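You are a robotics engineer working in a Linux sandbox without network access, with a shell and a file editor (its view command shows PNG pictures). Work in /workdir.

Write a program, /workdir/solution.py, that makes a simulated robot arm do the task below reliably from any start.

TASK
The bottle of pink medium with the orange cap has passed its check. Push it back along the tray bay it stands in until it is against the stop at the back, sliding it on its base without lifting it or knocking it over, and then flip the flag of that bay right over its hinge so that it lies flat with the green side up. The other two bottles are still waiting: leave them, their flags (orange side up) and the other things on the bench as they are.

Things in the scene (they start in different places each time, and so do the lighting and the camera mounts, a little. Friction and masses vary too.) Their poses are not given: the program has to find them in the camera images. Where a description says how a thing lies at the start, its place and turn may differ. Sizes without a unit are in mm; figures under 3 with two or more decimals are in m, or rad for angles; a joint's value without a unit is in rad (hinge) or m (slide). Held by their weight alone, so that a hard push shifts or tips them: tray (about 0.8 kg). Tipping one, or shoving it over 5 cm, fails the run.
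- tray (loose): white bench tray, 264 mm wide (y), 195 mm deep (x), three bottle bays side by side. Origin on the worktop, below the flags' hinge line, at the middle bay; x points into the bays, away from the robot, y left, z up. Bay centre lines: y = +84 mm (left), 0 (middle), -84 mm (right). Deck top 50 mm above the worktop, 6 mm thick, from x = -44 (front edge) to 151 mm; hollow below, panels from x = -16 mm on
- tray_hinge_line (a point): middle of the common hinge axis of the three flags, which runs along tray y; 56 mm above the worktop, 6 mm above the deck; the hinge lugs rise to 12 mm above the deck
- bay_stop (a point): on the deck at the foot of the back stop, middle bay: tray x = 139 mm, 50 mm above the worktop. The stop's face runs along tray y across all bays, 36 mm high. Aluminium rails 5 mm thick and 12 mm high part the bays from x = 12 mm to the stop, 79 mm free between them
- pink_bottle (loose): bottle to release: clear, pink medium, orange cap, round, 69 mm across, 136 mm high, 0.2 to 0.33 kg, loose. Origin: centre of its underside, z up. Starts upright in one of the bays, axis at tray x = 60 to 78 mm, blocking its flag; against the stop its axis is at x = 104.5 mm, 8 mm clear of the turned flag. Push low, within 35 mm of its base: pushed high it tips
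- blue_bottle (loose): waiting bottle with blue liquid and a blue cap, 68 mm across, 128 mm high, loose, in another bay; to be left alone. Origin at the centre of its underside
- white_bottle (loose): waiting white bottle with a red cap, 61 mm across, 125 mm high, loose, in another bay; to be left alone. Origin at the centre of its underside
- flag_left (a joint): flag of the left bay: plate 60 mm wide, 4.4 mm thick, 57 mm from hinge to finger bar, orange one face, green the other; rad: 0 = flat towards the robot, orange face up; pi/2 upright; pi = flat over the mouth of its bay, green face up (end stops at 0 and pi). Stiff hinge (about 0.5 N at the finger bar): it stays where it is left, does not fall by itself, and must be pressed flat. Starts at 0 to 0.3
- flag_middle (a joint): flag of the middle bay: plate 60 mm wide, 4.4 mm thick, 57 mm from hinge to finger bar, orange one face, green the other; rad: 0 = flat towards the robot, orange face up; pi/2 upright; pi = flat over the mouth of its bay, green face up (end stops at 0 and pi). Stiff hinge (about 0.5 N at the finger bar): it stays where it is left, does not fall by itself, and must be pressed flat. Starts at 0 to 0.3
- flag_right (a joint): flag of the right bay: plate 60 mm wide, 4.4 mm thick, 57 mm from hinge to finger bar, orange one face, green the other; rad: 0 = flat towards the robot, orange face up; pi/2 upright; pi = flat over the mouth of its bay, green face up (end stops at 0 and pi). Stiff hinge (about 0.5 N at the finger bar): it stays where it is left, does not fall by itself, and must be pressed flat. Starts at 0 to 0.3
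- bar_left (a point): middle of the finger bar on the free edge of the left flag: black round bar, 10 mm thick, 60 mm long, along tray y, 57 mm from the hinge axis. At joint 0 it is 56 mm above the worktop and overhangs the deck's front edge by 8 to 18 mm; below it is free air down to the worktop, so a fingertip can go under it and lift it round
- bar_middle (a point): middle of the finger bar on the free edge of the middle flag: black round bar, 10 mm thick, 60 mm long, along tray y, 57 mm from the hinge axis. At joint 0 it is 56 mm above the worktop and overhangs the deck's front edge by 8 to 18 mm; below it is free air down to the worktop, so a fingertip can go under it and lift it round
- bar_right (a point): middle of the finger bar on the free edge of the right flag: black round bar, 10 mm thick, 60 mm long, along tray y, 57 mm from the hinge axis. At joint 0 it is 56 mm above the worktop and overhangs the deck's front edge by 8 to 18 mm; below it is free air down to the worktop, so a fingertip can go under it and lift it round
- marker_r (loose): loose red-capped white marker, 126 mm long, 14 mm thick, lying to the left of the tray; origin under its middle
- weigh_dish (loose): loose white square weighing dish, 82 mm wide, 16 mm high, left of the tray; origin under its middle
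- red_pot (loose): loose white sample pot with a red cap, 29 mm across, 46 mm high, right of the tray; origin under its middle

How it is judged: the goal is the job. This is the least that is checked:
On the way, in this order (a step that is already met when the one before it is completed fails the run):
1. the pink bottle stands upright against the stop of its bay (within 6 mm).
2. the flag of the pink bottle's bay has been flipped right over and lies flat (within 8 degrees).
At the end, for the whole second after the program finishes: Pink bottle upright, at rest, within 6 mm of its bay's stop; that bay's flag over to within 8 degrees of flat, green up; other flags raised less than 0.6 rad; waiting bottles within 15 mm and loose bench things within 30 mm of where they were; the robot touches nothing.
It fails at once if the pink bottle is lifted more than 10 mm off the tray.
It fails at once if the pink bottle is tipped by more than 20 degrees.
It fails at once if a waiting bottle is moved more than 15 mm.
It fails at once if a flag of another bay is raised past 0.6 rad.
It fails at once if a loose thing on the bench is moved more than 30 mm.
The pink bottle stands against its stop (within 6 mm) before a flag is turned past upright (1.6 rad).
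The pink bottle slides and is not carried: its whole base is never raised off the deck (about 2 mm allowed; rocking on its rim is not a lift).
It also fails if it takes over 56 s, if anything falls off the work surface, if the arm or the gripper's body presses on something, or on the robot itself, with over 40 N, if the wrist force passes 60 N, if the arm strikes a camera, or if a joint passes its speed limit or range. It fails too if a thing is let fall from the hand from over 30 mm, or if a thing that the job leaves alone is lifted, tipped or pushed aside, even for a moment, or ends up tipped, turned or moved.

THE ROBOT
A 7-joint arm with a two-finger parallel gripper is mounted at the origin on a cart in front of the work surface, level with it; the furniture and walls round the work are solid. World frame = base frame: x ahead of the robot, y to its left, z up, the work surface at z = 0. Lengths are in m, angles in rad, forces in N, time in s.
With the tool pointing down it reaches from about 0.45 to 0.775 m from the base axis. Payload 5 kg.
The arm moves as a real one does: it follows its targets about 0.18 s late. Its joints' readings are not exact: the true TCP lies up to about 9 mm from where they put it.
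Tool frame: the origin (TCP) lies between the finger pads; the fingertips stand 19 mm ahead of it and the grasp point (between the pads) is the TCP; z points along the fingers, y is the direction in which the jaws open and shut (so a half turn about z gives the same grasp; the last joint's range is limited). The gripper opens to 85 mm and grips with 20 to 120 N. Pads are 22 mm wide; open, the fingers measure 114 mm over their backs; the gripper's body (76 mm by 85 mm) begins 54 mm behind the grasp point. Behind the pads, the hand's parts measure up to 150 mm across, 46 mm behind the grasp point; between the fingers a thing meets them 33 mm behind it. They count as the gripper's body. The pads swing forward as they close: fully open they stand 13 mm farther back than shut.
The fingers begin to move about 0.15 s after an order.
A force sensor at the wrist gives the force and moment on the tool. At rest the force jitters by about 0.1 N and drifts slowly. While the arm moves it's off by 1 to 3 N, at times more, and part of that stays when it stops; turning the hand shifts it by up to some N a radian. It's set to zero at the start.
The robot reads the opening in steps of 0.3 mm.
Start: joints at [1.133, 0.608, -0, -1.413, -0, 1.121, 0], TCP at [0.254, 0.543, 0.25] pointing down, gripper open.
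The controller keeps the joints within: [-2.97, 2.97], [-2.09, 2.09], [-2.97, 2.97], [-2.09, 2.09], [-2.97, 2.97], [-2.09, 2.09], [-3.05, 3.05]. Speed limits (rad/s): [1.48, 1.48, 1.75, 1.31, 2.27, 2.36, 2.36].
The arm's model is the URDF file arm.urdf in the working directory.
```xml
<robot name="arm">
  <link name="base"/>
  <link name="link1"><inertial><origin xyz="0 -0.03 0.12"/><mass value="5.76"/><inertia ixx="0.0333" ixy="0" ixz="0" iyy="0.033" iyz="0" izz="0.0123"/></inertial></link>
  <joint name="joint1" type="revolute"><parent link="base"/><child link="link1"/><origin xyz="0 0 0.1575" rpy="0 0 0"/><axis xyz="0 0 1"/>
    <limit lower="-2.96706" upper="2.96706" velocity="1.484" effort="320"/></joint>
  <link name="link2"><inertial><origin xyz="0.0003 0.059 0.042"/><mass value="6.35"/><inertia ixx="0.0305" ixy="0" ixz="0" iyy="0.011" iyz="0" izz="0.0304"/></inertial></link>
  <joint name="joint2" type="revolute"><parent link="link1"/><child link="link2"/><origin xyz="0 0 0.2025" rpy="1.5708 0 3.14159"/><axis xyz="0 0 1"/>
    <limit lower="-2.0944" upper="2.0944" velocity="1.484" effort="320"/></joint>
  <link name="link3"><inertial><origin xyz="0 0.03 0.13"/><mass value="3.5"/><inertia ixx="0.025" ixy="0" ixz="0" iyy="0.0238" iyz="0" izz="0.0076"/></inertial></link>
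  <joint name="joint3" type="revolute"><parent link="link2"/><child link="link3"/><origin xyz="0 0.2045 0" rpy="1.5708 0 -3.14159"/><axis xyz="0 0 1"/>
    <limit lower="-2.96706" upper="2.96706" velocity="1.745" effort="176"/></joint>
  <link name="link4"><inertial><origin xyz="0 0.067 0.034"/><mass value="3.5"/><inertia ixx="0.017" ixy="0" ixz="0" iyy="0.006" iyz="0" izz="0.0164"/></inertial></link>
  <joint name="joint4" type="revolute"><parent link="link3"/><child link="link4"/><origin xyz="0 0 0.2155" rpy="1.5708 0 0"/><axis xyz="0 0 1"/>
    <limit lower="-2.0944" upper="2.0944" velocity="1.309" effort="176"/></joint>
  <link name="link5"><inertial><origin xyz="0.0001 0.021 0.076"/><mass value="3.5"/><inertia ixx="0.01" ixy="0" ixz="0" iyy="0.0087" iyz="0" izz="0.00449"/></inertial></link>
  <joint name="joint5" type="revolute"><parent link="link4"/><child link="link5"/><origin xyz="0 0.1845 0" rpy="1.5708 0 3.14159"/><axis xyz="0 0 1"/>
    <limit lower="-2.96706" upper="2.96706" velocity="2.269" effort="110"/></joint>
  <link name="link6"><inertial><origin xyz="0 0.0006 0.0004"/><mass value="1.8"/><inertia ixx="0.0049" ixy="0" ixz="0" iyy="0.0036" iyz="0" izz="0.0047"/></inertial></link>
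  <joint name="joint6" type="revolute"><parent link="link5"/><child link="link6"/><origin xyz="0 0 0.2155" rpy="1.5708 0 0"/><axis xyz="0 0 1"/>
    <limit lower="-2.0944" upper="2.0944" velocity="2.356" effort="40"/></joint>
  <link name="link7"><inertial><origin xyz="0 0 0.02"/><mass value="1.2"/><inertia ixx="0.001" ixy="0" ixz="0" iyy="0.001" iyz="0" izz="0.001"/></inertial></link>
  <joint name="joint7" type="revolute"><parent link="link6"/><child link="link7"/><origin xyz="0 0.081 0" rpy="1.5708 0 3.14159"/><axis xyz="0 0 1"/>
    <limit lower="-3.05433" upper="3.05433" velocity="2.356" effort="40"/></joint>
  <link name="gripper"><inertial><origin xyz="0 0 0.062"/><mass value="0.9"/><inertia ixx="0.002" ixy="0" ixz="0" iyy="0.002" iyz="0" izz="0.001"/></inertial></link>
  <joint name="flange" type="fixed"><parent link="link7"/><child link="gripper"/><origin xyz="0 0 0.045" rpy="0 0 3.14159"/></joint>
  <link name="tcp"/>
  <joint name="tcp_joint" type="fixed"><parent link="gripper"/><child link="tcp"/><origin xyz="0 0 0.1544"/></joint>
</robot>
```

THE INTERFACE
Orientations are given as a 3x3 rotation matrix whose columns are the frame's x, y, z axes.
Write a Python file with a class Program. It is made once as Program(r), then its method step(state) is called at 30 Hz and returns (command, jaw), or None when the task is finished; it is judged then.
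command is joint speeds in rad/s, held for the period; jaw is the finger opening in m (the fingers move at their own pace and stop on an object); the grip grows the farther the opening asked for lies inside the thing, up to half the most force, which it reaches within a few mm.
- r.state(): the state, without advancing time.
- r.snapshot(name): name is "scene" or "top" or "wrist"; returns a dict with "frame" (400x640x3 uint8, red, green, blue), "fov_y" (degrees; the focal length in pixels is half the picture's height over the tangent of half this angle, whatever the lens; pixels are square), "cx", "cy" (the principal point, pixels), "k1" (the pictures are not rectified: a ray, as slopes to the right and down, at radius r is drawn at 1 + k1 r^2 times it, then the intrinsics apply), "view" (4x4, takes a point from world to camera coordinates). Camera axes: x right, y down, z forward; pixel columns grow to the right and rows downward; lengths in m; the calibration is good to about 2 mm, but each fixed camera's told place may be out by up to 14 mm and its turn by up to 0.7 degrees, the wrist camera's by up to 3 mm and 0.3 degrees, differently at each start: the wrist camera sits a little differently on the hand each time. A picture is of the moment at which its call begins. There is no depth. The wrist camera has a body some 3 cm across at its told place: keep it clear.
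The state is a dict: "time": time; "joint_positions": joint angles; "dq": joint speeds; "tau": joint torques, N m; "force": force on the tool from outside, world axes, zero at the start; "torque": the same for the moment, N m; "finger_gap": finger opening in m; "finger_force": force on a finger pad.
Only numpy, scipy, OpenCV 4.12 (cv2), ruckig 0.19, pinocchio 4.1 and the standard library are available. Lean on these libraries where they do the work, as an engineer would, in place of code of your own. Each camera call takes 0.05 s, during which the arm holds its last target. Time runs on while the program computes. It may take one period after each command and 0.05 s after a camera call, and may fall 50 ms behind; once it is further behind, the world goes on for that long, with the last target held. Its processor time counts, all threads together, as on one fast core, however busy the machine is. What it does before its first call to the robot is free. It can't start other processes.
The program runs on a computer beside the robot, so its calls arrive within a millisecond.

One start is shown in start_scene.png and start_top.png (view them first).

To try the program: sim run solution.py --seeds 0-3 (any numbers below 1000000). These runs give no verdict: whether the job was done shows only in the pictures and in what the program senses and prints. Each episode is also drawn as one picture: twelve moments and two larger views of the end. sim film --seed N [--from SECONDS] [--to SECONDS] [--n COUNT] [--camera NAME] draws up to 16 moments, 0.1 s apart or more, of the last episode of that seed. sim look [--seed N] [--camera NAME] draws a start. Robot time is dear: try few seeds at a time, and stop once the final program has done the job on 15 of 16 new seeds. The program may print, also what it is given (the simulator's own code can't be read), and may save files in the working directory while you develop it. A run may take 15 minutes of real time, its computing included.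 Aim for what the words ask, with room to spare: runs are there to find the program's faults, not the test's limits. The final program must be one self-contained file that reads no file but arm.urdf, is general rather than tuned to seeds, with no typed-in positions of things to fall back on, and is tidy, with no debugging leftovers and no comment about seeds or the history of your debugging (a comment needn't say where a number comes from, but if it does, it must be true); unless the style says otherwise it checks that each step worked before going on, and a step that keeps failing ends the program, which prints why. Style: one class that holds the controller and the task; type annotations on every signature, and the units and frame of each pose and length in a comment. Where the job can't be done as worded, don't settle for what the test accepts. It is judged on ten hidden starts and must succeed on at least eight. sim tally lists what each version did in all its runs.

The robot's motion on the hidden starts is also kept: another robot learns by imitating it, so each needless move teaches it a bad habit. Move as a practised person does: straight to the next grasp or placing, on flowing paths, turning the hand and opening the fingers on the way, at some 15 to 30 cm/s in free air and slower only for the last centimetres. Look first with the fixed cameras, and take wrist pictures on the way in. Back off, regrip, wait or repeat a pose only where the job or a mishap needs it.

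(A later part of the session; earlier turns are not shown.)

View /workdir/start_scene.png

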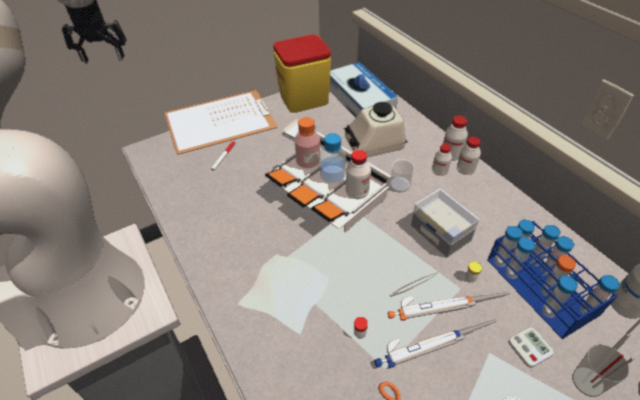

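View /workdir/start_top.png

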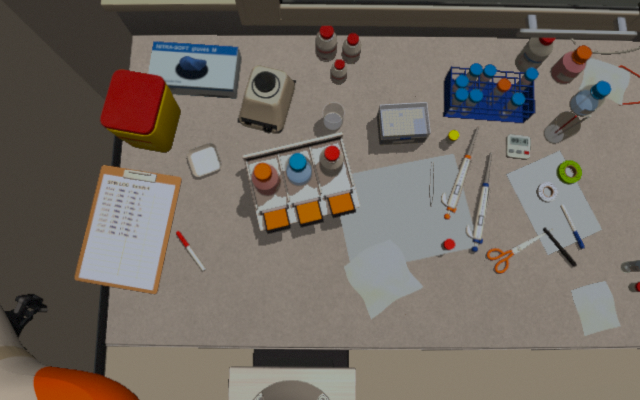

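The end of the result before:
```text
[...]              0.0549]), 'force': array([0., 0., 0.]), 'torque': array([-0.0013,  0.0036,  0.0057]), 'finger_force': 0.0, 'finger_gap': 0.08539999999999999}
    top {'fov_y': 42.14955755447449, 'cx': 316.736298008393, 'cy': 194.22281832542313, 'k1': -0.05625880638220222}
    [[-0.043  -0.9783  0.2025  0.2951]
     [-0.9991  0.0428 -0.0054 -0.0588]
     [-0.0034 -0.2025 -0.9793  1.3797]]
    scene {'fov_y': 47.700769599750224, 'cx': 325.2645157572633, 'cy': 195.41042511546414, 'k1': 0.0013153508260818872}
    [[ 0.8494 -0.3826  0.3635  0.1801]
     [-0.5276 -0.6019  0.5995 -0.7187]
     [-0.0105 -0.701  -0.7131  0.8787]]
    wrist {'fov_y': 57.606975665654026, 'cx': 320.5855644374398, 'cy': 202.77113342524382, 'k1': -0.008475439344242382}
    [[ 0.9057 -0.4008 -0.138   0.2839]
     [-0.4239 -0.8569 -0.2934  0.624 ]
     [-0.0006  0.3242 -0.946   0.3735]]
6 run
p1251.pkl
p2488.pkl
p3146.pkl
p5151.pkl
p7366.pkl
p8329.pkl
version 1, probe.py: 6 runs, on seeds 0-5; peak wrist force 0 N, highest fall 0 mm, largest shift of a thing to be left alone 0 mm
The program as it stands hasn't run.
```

```bash
cd /workdir; cat > a1.py <<'E'
import pickle,cv2,numpy as np,pinocchio as pin
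np.set_printoptions(precision=4,suppress=True)
ks=[2488,3146,1251,5151,7366,8329]
m=pin.buildModelFromUrdf('arm.urdf');D=m.createData()
rows=[];r2=[]
for k in ks:
    d=pickle.load(open(f'data/p{k}.pkl','rb'))
    s=d['top'];im=s['frame']
    hsv=cv2.cvtColor(im,cv2.COLOR_RGB2HSV)
    mask=cv2.inRange(hsv,(6,170,80),(22,255,255))
    n,l,st,c=cv2.connectedComponentsWithStats(mask)
    T=np.linalg.inv(s['view']);f=200/np.tan(np.radians(s['fov_y']/2))
    print(k)
    for i in range(1,n):
        if st[i,4]>80 and 200<c[i,0]<420:
            r=T[:3,:3]@[(c[i,0]-s['cx'])/f,(c[i,1]-s['cy'])/f,1]
            print(' ',st[i,4],T[:3,3]+r*(0.06-T[2,3])/r[2],np.median(hsv[l==i],0))
    rows.append(cv2.resize(im[100:270,210:400],None,fx=3,fy=3,interpolation=cv2.INTER_CUBIC))
    r2.append(cv2.resize(d['scene']['frame'][100:250,240:430],None,fx=3,fy=3,interpolation=cv2.INTER_CUBIC))
pin.framesForwardKinematics(m,D,d['state']['joint_positions']);M=D.oMf[m.getFrameId('tcp')].homogeneous
print(M);print(np.linalg.inv(d['wrist']['view']@M))
cv2.imwrite('pics/a.png',np.vstack([np.hstack(rows[:3]),np.hstack(rows[3:]),np.hstack(r2[3:])])[...,::-1])
E
python3 a1.py
```

View /workdir/pics/a.png

```text
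2488
  265 [ 0.6435 -0.0997  0.06  ] [ 12. 255. 189.]
  408 [0.5461 0.0126 0.06  ] [ 13. 255. 194.]
  423 [ 0.5206 -0.0677  0.06  ] [ 13. 255. 199.]
  419 [ 0.4962 -0.1481  0.06  ] [ 13. 255. 195.]
3146
  276 [0.601  0.1064 0.06  ] [ 12. 255. 176.]
  403 [ 0.5313 -0.0921  0.06  ] [ 13. 255. 178.]
  427 [ 0.5078 -0.0116  0.06  ] [ 14. 255. 178.]
  432 [0.4856 0.0688 0.06  ] [ 14. 255. 178.]
1251
  251 [ 0.6921 -0.1463  0.06  ] [ 12. 255. 184.]
  377 [ 0.5629 -0.1438  0.06  ] [ 13. 255. 185.]
  374 [ 0.5583 -0.0591  0.06  ] [ 13. 255. 185.]
  392 [0.5524 0.0255 0.06  ] [ 14. 255. 185.]
5151
  260 [ 0.6417 -0.2172  0.06  ] [ 12.  255.  190.5]
  407 [ 0.5175 -0.2106  0.06  ] [ 13. 255. 200.]
  395 [ 0.5141 -0.1268  0.06  ] [ 12. 255. 190.]
  398 [ 0.5095 -0.042   0.06  ] [ 12. 255. 191.]
7366
  239 [ 0.6831 -0.0072  0.06  ] [ 17. 250. 155.]
  376 [0.5573 0.0141 0.06  ] [ 16. 255. 156.]
  409 [ 0.5333 -0.0663  0.06  ] [ 18. 255. 156.]
  397 [ 0.513  -0.1469  0.06  ] [ 16. 255. 156.]
8329
  231 [0.6359 0.0443 0.06  ] [ 17. 253. 152.]
  380 [0.5297 0.1286 0.06  ] [ 16. 255. 153.]
  375 [0.5188 0.0461 0.06  ] [ 16. 255. 153.]
  394 [ 0.5056 -0.0367  0.06  ] [ 19. 255. 152.]
[[ 0.4239  0.9057 -0.      0.2543]
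 [ 0.9057 -0.4239  0.      0.5434]
 [ 0.     -0.     -1.      0.2503]
 [ 0.      0.      0.      1.    ]]
[[-0.     -0.946  -0.3242  0.0855]
 [ 1.      0.0002 -0.0006 -0.0074]
 [ 0.0006 -0.3242  0.946  -0.1232]
 [ 0.      0.      0.      1.    ]]
```

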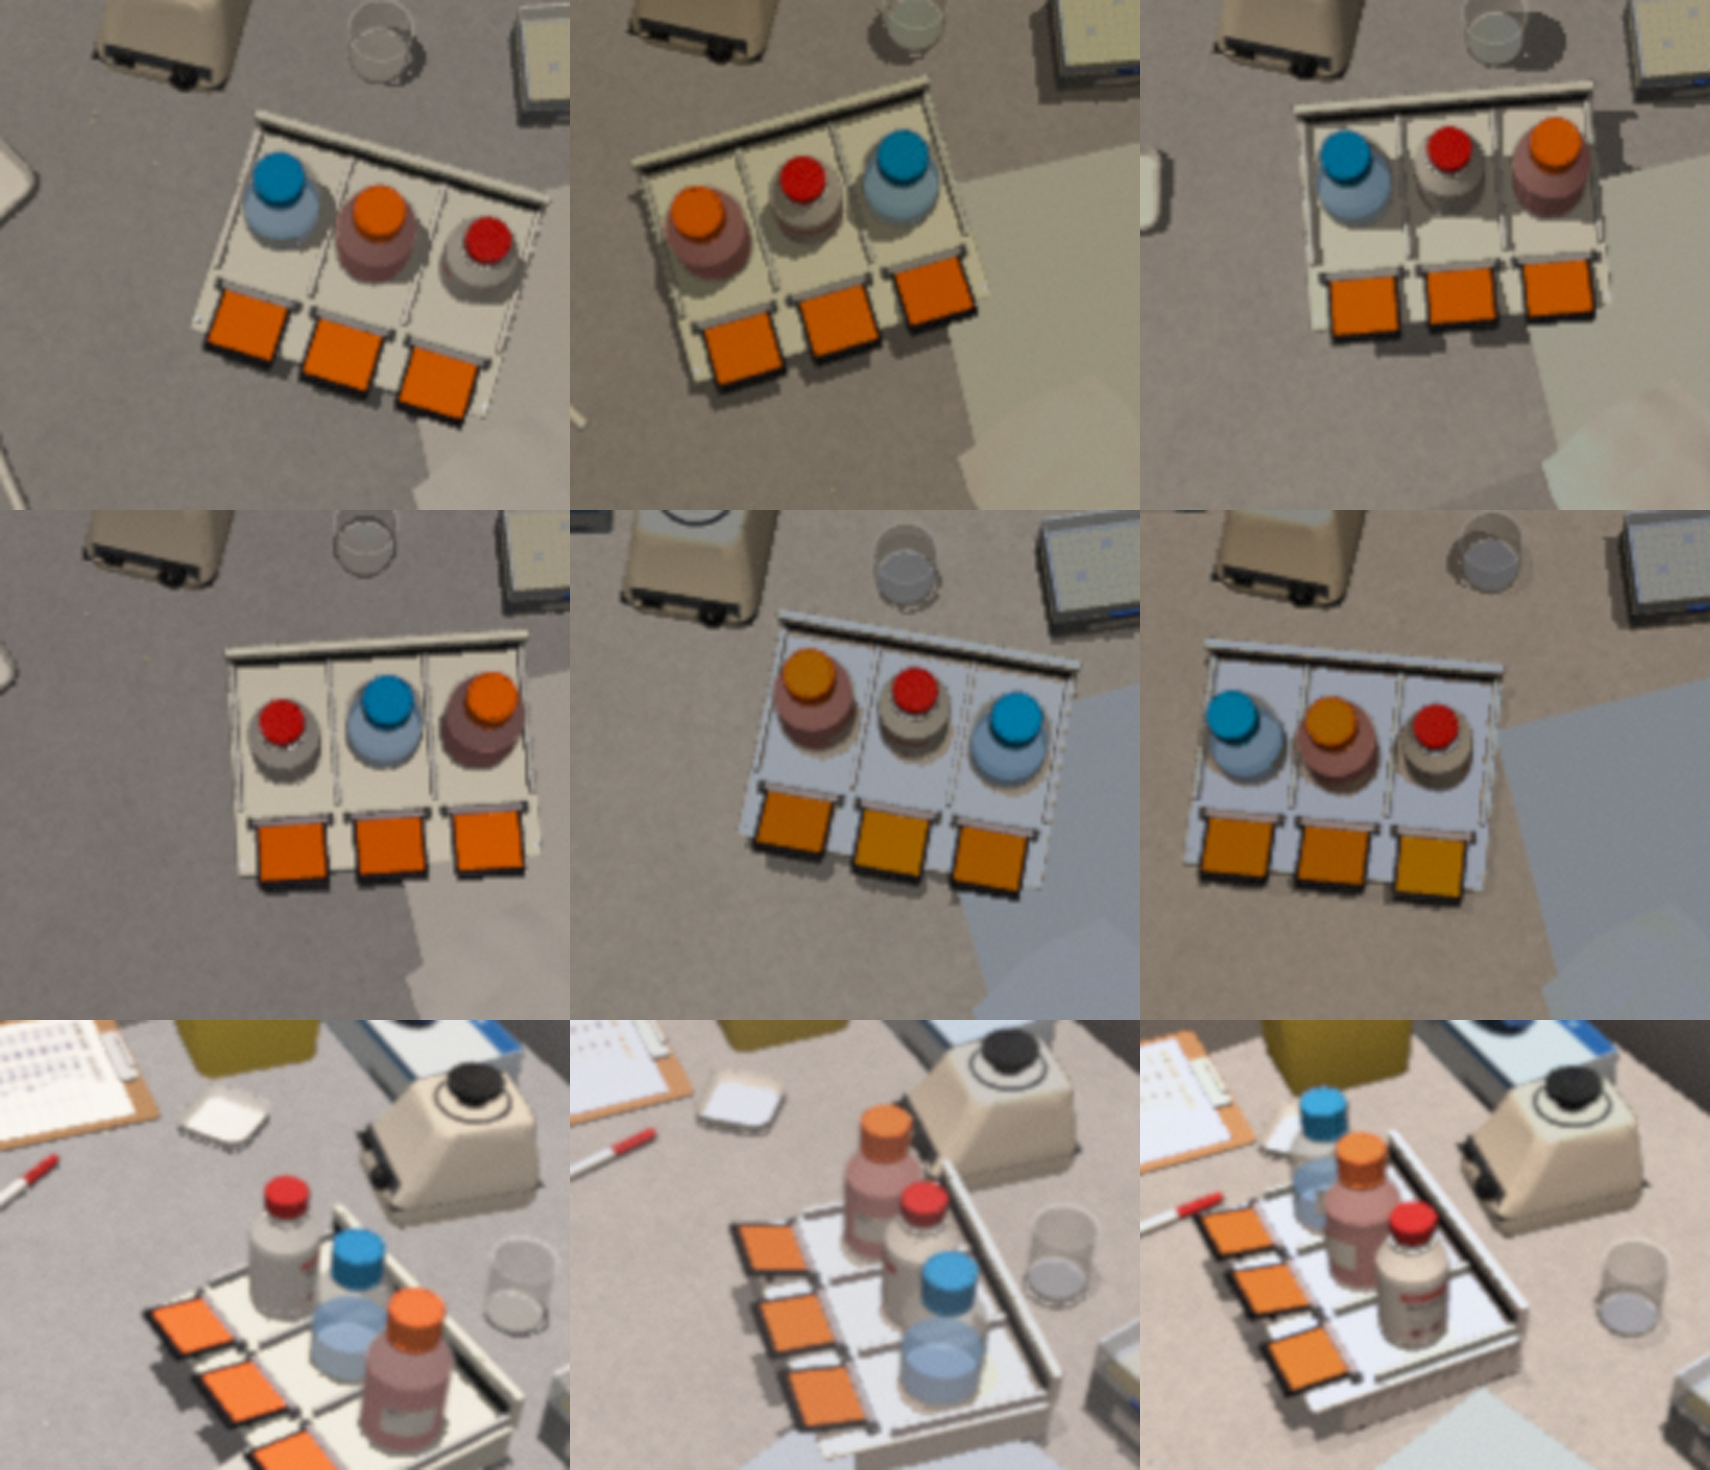

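```bash
cd /workdir; cat > probe2.py <<'E'
import pickle, zlib, itertools, numpy as np, cv2, pinocchio as pin
from scipy.spatial.transform import Rotation as Ro
class Program:
    def __init__(s, r):
        s.r=r; s.m=pin.buildModelFromUrdf('arm.urdf'); s.d=s.m.createData(); s.f=s.m.getFrameId('tcp'); s.g=s.task(); s.log=[]; s.pics=[]
    def step(s, st):
        s.st=st
        c=next(s.g,None)
        s.log.append((st,s.q.copy()))
        if c is None: pickle.dump((s.log,s.pics),open(f'data/w{s.k}.pkl','wb'))
        return c
    def ik(s,p,tilt):
        R=Ro.from_euler('ZYX',[s.yaw,-tilt,np.pi]).as_matrix()
        P=s.o+Ro.from_euler('z',s.yaw).apply(p)-R@[.011,0,.019]; q=s.q.copy(); ix=[0,1,2,3,5,6]
        for i in range(60):
            J=pin.computeFrameJacobian(s.m,s.d,q,s.f,pin.LOCAL_WORLD_ALIGNED); pin.framesForwardKinematics(s.m,s.d,q); M=s.d.oMf[s.f]
            e=np.r_[P-M.translation,pin.log3(R@M.rotation.T)]; dq=np.linalg.solve(J[:,ix],e); q[ix]+=dq*min(1,.15/max(abs(dq).max(),1e-9))
        print(q.round(2)); return q
    def go(s,q,T,snaps=()):
        q0=s.q.copy(); n=int(T*30)
        for i in range(1,n+1):
            u=i/n; qn=q0+(q-q0)*(3*u*u-2*u**3); v=(qn-s.q)*30; s.q=qn
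            if i in snaps: s.snap('wrist')
            yield v,0.001
        for i in range(15): yield np.zeros(7),0.001
        s.snap('wrist')
    def snap(s,n):
        st=s.r.state(); d=s.r.snapshot(n); d['st']=st; s.pics.append(d); return d
    def task(s):
        s.q=np.array(s.st['joint_positions']); t=s.snap('top'); s.k=zlib.crc32(t['view'].tobytes())%10000
        hsv=cv2.cvtColor(t['frame'],cv2.COLOR_RGB2HSV); n,l,st,c=cv2.connectedComponentsWithStats(cv2.inRange(hsv,(6,170,80),(24,255,255)))
        T=np.linalg.inv(t['view']);f=200/np.tan(np.radians(t['fov_y']/2)); P=[]
        for i in range(1,n):
            if 320<st[i,4]<500 and 200<c[i,0]<420:
                r=T[:3,:3]@[(c[i,0]-t['cx'])/f,(c[i,1]-t['cy'])/f,1]; P.append(T[:3,3]+r*(0.06-T[2,3])/r[2])
        P=np.array(sorted(P,key=lambda p:p[1])); d=P[2]-P[0]; s.yaw=np.arctan2(-d[0],d[1]); s.o=P.mean(0)*[1,1,0]+.029*np.array([np.cos(s.yaw),np.sin(s.yaw),0])
        print(s.k,s.o,s.yaw)
        yield from s.go(s.ik([-.02,0,.18],.17),3,(70,80))
        yield from s.go(s.ik([-.04,0,.12],.1),1,(15,))
        yield from s.go(s.ik([-.0,0,.13],.3),1)
E
sim run probe2.py --seeds 1; sim run probe2.py --seeds 4
cat > a2.py <<'E'
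import pickle,cv2,numpy as np
R=[]
for k in (3146,7366):
    log,p=pickle.load(open(f'data/w{k}.pkl','rb'))
    f=[x['frame'] for x in p[1:]]
    R+= [np.hstack(f[:3]),np.hstack(f[3:])]
cv2.imwrite('pics/a.png',np.vstack(R)[...,::-1])
np.set_printoptions(precision=4,suppress=True,linewidth=200)
for st,q in log[::3]: print(round(st['time'],3),q[0].round(4),st['joint_positions'][0].round(4),st['dq'][0].round(3),st['force'].round(2),round(st['finger_gap'],4))
print(q-st['joint_positions'])
E
python3 a2.py
```

View /workdir/pics/a.png

```text
seed 1: ran (8.15 s)
  peaks (forces smoothed over 0.04 s; joint_speed as a share of its limit): {'wrist_N': 1.97, 'joint_speed': 0.44}
  printed:
    3146 [ 0.5361212 -0.0037161  0.       ] 0.2768960649093858
    [-0.17  0.41  0.14 -1.92  0.    0.66 -0.32]
    [-0.11  0.51  0.07 -1.94  0.    0.59 -0.33]
    [-0.24  0.5   0.21 -1.99  0.    0.37 -0.35]
seed 1 drawn, picture: /workdir/pics/film_7_1.png
1 run
seed 4: ran (8.15 s)
  peaks (forces smoothed over 0.04 s; joint_speed as a share of its limit): {'wrist_N': 2.18, 'joint_speed': 0.4}
  printed:
    7366 [ 0.56250675 -0.07406815  0.        ] -0.2688194308106745
    [-0.06  0.46 -0.06 -1.83  0.    0.68  0.16]
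    [-0.08  0.56 -0.03 -1.86  0.    0.63  0.16]
    [-0.02  0.54 -0.1  -1.91  0.    0.4   0.17]
seed 4 drawn, picture: /workdir/pics/film_8_4.png
1 run
0.0 1.1326 1.133 -0.001 [0. 0. 0.] 0.0854
0.15 1.1262 1.1328 -0.003 [-0.02 -0.03  0.33] 0.0854
0.25 1.1125 1.1307 -0.041 [-0.8   0.1   0.62] 0.0799
0.35 1.0921 1.1234 -0.104 [-1.    0.46  0.04] 0.0662
0.45 1.0655 1.1098 -0.171 [-0.92  1.64  0.43] 0.0515
0.55 1.0333 1.0898 -0.231 [-1.68  0.7  -1.01] 0.0363
0.65 0.9959 1.0637 -0.29 [-0.4   0.36  0.35] 0.0201
0.75 0.9539 1.0319 -0.345 [-1.51  1.51 -0.12] 0.0046
0.85 0.9079 0.995 -0.392 [-0.27  2.11 -0.12] 0.0009
0.95 0.8583 0.9535 -0.435 [ 0.48  0.67 -1.81] 0.0009
1.05 0.8058 0.9079 -0.475 [0.55 2.56 1.  ] 0.0009
1.15 0.7507 0.8587 -0.506 [-0.01  1.48  1.31] 0.0009
1.25 0.6937 0.8065 -0.535 [ 0.74  1.04 -0.39] 0.0009
1.35 0.6353 0.7518 -0.56 [ 1.34  0.83 -0.73] 0.0009
1.45 0.576 0.6952 -0.576 [ 2.52  0.92 -1.08] 0.0009
1.55 0.5164 0.637 -0.583 [ 0.32 -0.31 -1.09] 0.0009
1.65 0.4569 0.578 -0.592 [-0.75 -0.88  0.95] 0.0009
1.75 0.3982 0.5187 -0.594 [ 1.93 -1.08 -0.67] 0.0009
1.85 0.3406 0.4595 -0.588 [ 1.87  1.64 -0.17] 0.0009
1.95 0.2849 0.4009 -0.58 [-0.07  0.21  1.6 ] 0.0009
2.05 0.2314 0.3437 -0.567 [0.55 1.17 1.02] 0.0009
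2.15 0.1808 0.2881 -0.545 [-0.42  2.02  0.34] 0.0009
2.25 0.1335 0.2348 -0.515 [-0.11 -0.98 -0.04] 0.0009
2.35 0.0902 0.1843 -0.486 [ 1.87  0.   -0.72] 0.0009
2.5 0.0512 0.123 -0.329 [ 0.73 -0.54 -0.42] 0.0009
2.6 0.0172 0.0886 -0.353 [-0.48  0.02 -0.  ] 0.0009
2.7 -0.0113 0.0533 -0.347 [ 0.76 -0.5  -0.66] 0.0009
2.85 -0.0338 0.0083 -0.219 [ 0.29 -0.03 -0.29] 0.0009
2.95 -0.0498 -0.0125 -0.204 [0.1  1.99 0.24] 0.0009
3.05 -0.0587 -0.0317 -0.173 [-0.04 -0.2  -1.31] 0.0009
3.15 -0.0605 -0.0464 -0.119 [0.05 0.12 0.43] 0.0009
3.25 -0.0605 -0.0551 -0.054 [ 0.35  0.38 -0.46] 0.0009
3.35 -0.0605 -0.0586 -0.02 [0.7  0.81 0.41] 0.0009
3.45 -0.0605 -0.0599 -0.008 [1.03 0.25 0.17] 0.0009
3.55 -0.0605 -0.0603 -0.002 [0.58 0.57 0.01] 0.0009
3.65 -0.0605 -0.0604 0.002 [ 0.65  0.55 -0.06] 0.0009
3.8 -0.0616 -0.0605 -0.0 [0.52 0.51 0.28] 0.0009
3.9 -0.0638 -0.0609 -0.006 [ 0.22  0.66 -0.1 ] 0.0009
4.0 -0.0667 -0.0621 -0.012 [ 0.16 -0.21  0.05] 0.0009
4.1 -0.0701 -0.0641 -0.027 [ 0.38  0.19 -0.48] 0.0009
4.25 -0.0737 -0.0683 -0.026 [ 0.1   0.12 -1.74] 0.0009
4.35 -0.0772 -0.0709 -0.026 [ 0.12  0.28 -0.17] 0.0009
4.45 -0.0803 -0.0739 -0.031 [ 0.08 -0.15  0.17] 0.0009
4.55 -0.0827 -0.077 -0.033 [ 0.29  1.18 -1.06] 0.0009
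4.65 -0.0842 -0.0799 -0.03 [ 1.09  0.39 -0.4 ] 0.0009
4.75 -0.0845 -0.0823 -0.018 [ 0.84 -0.01  0.13] 0.0009
4.85 -0.0845 -0.0836 -0.008 [0.53 0.66 0.34] 0.0009
4.95 -0.0845 -0.0842 -0.005 [ 0.17  0.77 -0.05] 0.0009
5.05 -0.0845 -0.0844 -0.002 [ 0.41  0.66 -0.12] 0.0009
5.15 -0.0845 -0.0845 -0.0 [0.21 0.96 0.05] 0.0009
5.25 -0.0843 -0.0845 -0.002 [ 0.35  0.68 -0.09] 0.0009
5.4 -0.0816 -0.0845 0.002 [ 0.25  0.73 -0.08] 0.0009
5.5 -0.0762 -0.0835 0.021 [ 0.36  0.52 -0.03] 0.0009
5.6 -0.0689 -0.0805 0.042 [0.45 0.96 0.02] 0.0009
5.7 -0.0604 -0.0754 0.061 [0.54 0.12 0.75] 0.0009
5.8 -0.0513 -0.0684 0.077 [0.44 0.43 0.7 ] 0.0009
5.9 -0.0426 -0.0603 0.084 [-0.42 -0.02 -0.02] 0.0009
6.0 -0.0348 -0.0516 0.087 [ 0.03 -0.13 -0.23] 0.0009
6.1 -0.0287 -0.0432 0.079 [-0.06  0.91  0.01] 0.0009
6.2 -0.025 -0.0357 0.064 [0.4  1.15 0.26] 0.0009
6.3 -0.0242 -0.0299 0.047 [-0.17  0.2   0.31] 0.0009
6.4 -0.0242 -0.0264 0.018 [ 0.32 -0.01  0.29] 0.0009
6.5 -0.0242 -0.0249 0.01 [ 0.04  0.66 -0.24] 0.0009
6.6 -0.0242 -0.0245 0.005 [0.09 0.62 0.16] 0.0009
6.7 -0.0242 -0.0243 -0.0 [ 0.16  0.25 -0.01] 0.0009
6.8 -0.0242 -0.0243 0.001 [0.18 0.47 0.08] 0.0009
[ 0.0001  0.0001 -0.      0.     -0.     -0.0001 -0.    ]
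```

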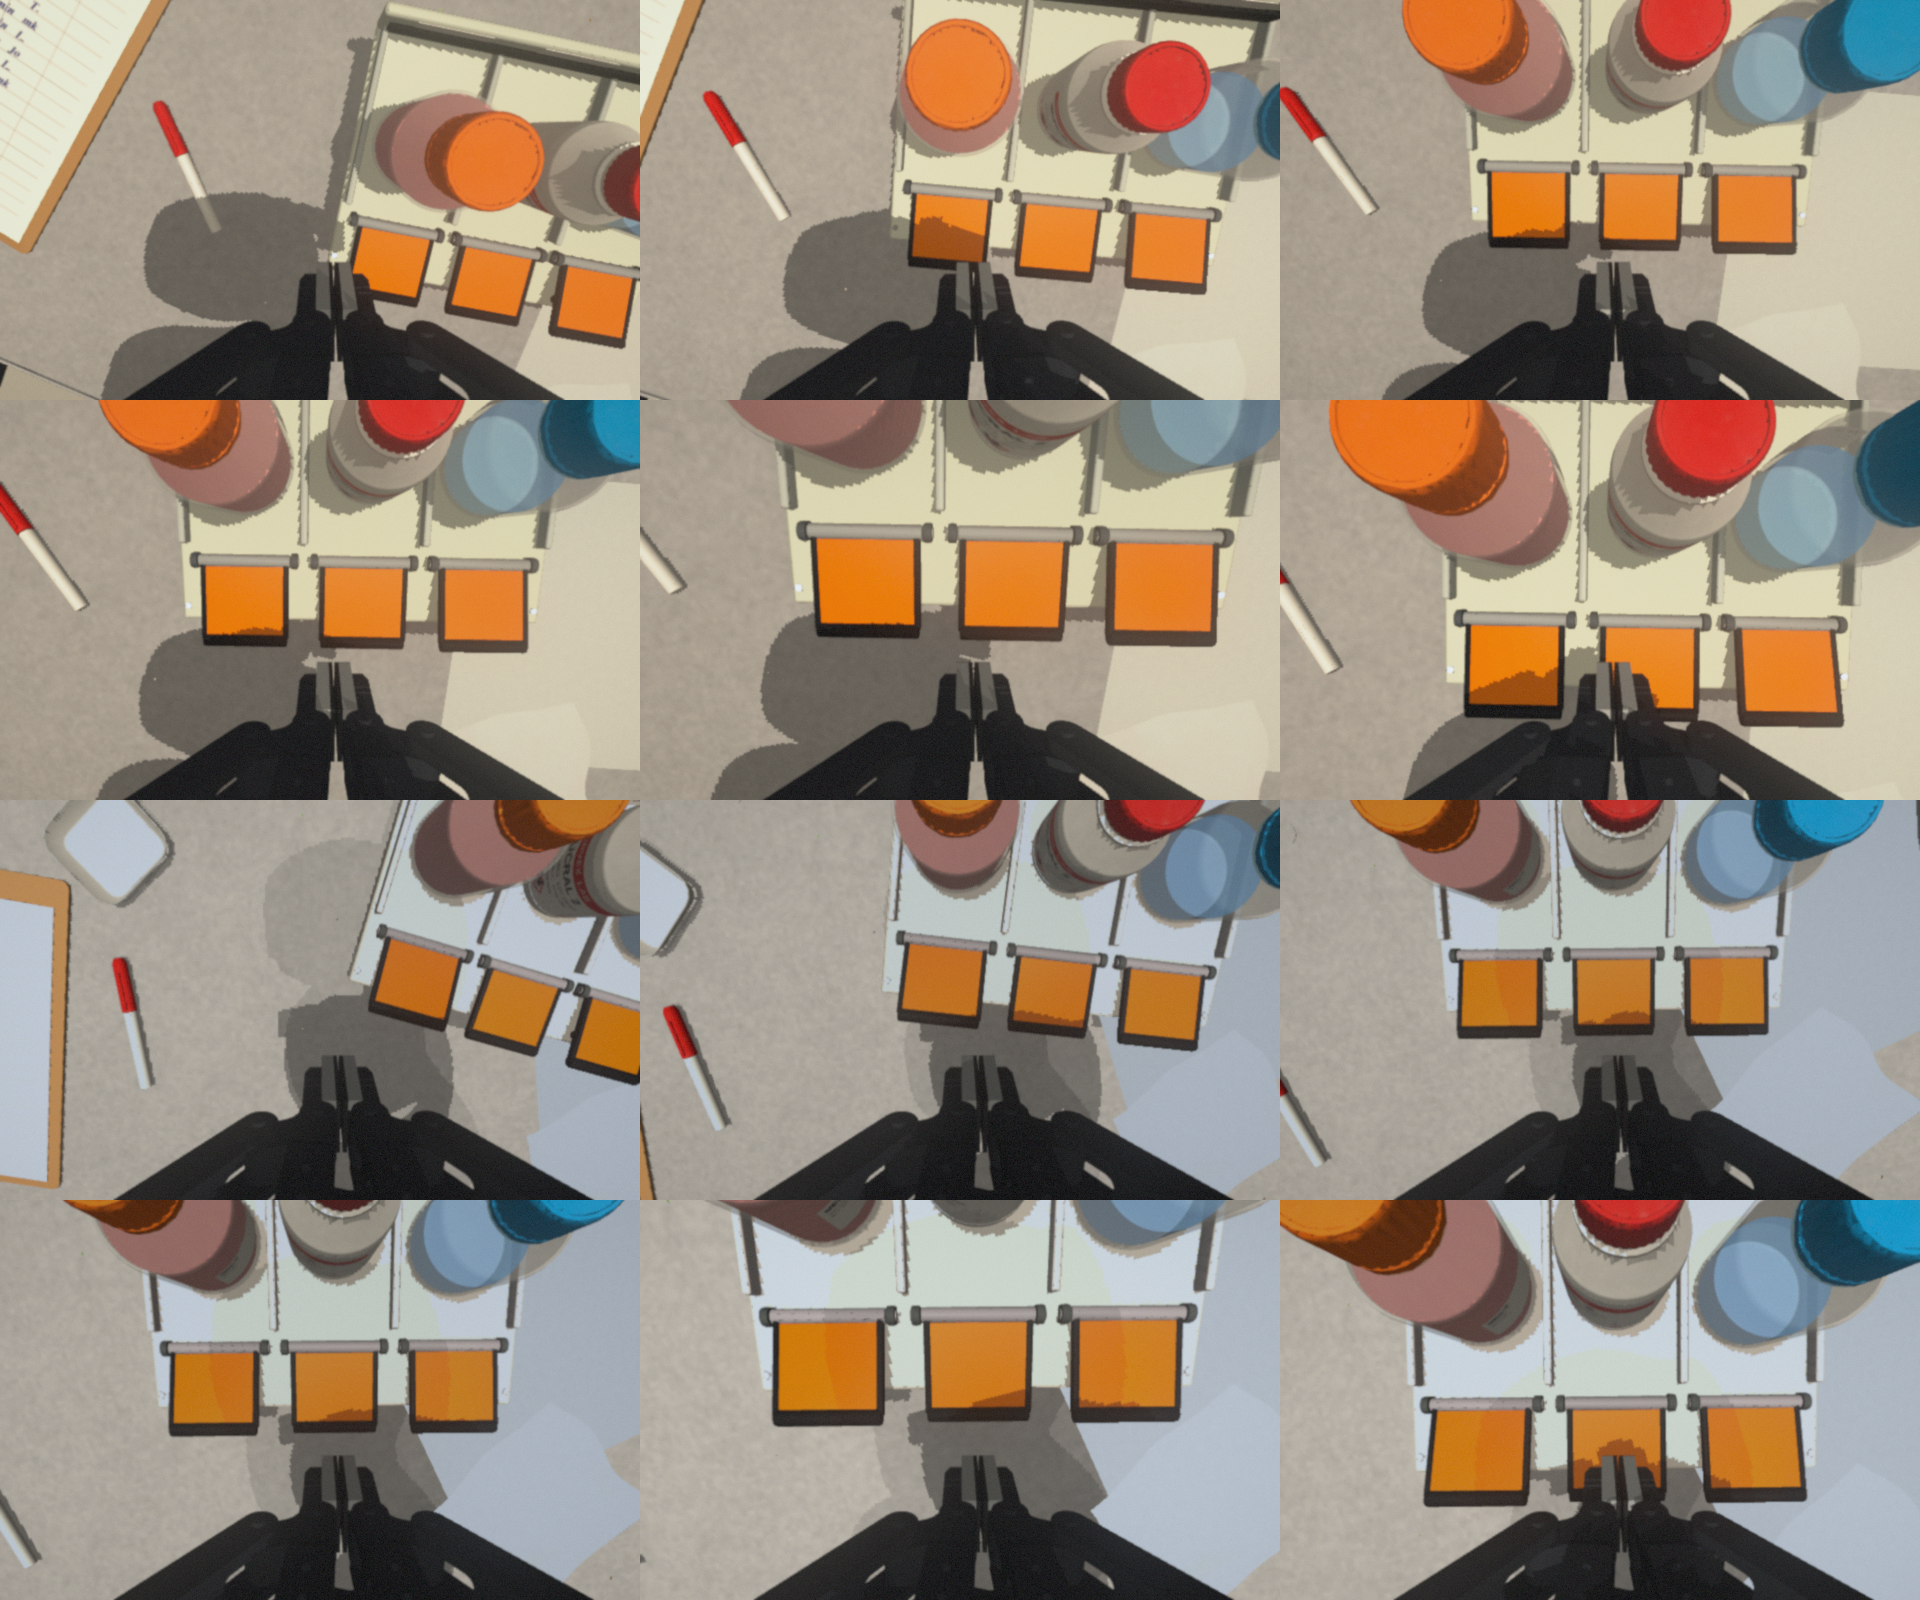

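```bash
cd /workdir; cat > a3.py <<'E'
import pickle,cv2,numpy as np,pinocchio as pin
from scipy.optimize import least_squares
from scipy.ndimage import map_coordinates
np.set_printoptions(precision=4,suppress=True,linewidth=200)
m=pin.buildModelFromUrdf('arm.urdf');D=m.createData()
def proj(s,P):
    c=P@s['view'][:3,:3].T+s['view'][:3,3];u=c[:,:2]/c[:,2:];f=200/np.tan(np.radians(s['fov_y']/2))
    return u*(1+s['k1']*(u**2).sum(1,keepdims=True))*f+[s['cx'],s['cy']]
def quads(s):
    im=s['frame'];hsv=cv2.cvtColor(im,cv2.COLOR_RGB2HSV);mask=cv2.inRange(hsv,(6,150,70),(24,255,255))
    ch=im[...,0].astype(np.float32)-im[...,2];out=[]
    for c in cv2.findContours(mask,cv2.RETR_EXTERNAL,cv2.CHAIN_APPROX_NONE)[0]:
        if cv2.contourArea(c)<2000: continue
        q=cv2.approxPolyDP(c,5,True)[:,0].astype(float)
        if len(q)!=4 or q[:,0].max()>636 or q.min()<3: continue
        q=q[np.argsort(np.arctan2(*(q-q.mean(0)).T[::-1]))];L=[]
        for a,b in zip(q,np.roll(q,-1,0)):
            t=(b-a)/np.linalg.norm(b-a);n=np.array([t[1],-t[0]]);p=a+np.linspace(.12,.88,20)[:,None]*(b-a);o=np.arange(-5,5.1,.5)
            g=p[:,None]+o[:,None]*n;v=map_coordinates(ch,[g[...,1],g[...,0]],order=1);w=np.maximum(-np.diff(v),0)**2
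            e=p+((w*(o[1:]-.25)).sum(1)/w.sum(1))[:,None]*n
            l=cv2.fitLine(e.astype('f4'),cv2.DIST_HUBER,0,.01,.01).ravel();L.append(np.cross([*l[2:],1],[*l[:2],0]))
        c=np.cross(np.roll(L,1,0),L);out.append(c[:,:2]/c[:,2:])
    return sorted(out,key=lambda q:q[0,0])
def model(p,a,i,g):
    r0,r1,w=g;r=np.array([r0,r0,r1,r1]);h=.0022
    P=np.c_[-r*np.cos(a)+h*np.sin(a),np.array([1,-1,-1,1])*w/2+.084*(1-i),.056+r*np.sin(a)+h*np.cos(a)]
    return P@pin.rpy.rpyToMatrix(0,0,p[3]).T+p[:3]
ims=[]
for k in (3146,7366):
    log,ps=pickle.load(open(f'data/w{k}.pkl','rb'))
    for s in ps[1:]:
        Q=quads(s)
        pin.framesForwardKinematics(m,D,s['st']['joint_positions']);M=D.oMf[m.getFrameId('tcp')].homogeneous
        if len(Q)!=3: continue
        f=lambda x:np.concatenate([(proj(s,model(x,x[4+i],i,(.0045,x[7],x[8])))-Q[i]).ravel() for i in range(3)])
        r=least_squares(f,[.55,0,0,0,.1,.1,.1,.052,.055]);print(r.x,r.fun.std(),np.linalg.inv(s['view']@M)[:3,3])
        last=s,r.x,M
    s,x,M=last
    X,Y=np.meshgrid(np.arange(.02,-.07,-.000125),np.arange(.045,-.045,-.000125),indexing='ij')
    P=np.c_[X.ravel(),Y.ravel(),X.ravel()*0+.056-X.ravel()*np.tan(x[5])]@pin.rpy.rpyToMatrix(0,0,x[3]).T+x[:3]
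    u=proj(s,P).reshape(*X.shape,2).astype('f4');im=cv2.remap(s['frame'],u[...,0],u[...,1],cv2.INTER_CUBIC)[:720,:720].copy();im[::80,::3]=255;im[::3,40::80]=255
    z=cv2.resize(s['frame'][240:330,290:380],None,fx=8,fy=8,interpolation=cv2.INTER_CUBIC)
    P=np.array([[.011,y,zz] for y in(-.008,0,.008) for zz in (.019,-.0185)])@M[:3,:3].T+M[:3,3]
    print(proj(s,P))
    for u in proj(s,P): cv2.circle(z,tuple(((u-[290,240]+.5)*8).astype(int)),3,(255,0,0),-1)
    ims.append(np.hstack([im,z]))
cv2.imwrite('pics/a.png',np.vstack(ims)[...,::-1])
R=[cv2.resize(pickle.load(open(f'data/p{k}.pkl','rb'))['wrist']['frame'][250:370,150:530],None,fx=2.5,fy=2.5) for k in [2488,3146,1251,5151,7366,8329]]
cv2.imwrite('pics/b.png',np.hstack([np.vstack(R[:3]),np.vstack(R[3:])])[...,::-1])
E
python3 a3.py
```

View /workdir/pics/a.png

View /workdir/pics/b.png

```text
[ 0.5531 -0.0214  0.0042  0.2598  0.0448  0.0685  0.2144  0.0533  0.0547] 0.08915114151058381 [ 0.0855 -0.0074 -0.1232]
[ 0.5536 -0.0222  0.0051  0.2593  0.0367  0.0653  0.2054  0.0531  0.0546] 0.12479345082449202 [ 0.0855 -0.0074 -0.1232]
[ 0.5535 -0.0223  0.0046  0.2593  0.0356  0.0686  0.2121  0.0531  0.0546] 0.10250679576297633 [ 0.0855 -0.0074 -0.1231]
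[ 0.5532 -0.0225  0.0042  0.2597  0.0488  0.0687  0.2142  0.0531  0.0545] 0.13333130384700467 [ 0.0855 -0.0074 -0.1232]
[[319.3603 258.6654]
 [318.9433 310.6114]
 [337.7017 258.6706]
 [342.5551 310.6179]
 [356.0419 258.6734]
 [366.1637 310.6167]]
[ 0.5835 -0.0805  0.0016 -0.2574  0.2741  0.0407  0.1662  0.0531  0.0546] 0.1360425463588462 [ 0.0855 -0.0074 -0.1232]
[ 0.5837 -0.0816  0.0026 -0.2581  0.262   0.0366  0.1622  0.0529  0.0546] 0.17265114321137673 [ 0.0855 -0.0074 -0.1232]
[ 0.5836 -0.0816  0.0026 -0.2579  0.2604  0.0311  0.1539  0.0529  0.0546] 0.20741118600973707 [ 0.0855 -0.0074 -0.1231]
[ 0.5831 -0.0818  0.0018 -0.2577  0.2712  0.0493  0.1649  0.0529  0.0545] 0.31819734890503193 [ 0.0855 -0.0074 -0.1232]
[[319.4723 258.6338]
 [319.0816 310.5711]
 [337.8135 258.6396]
 [342.693  310.5786]
 [356.1536 258.643 ]
 [366.3015 310.5783]]
```

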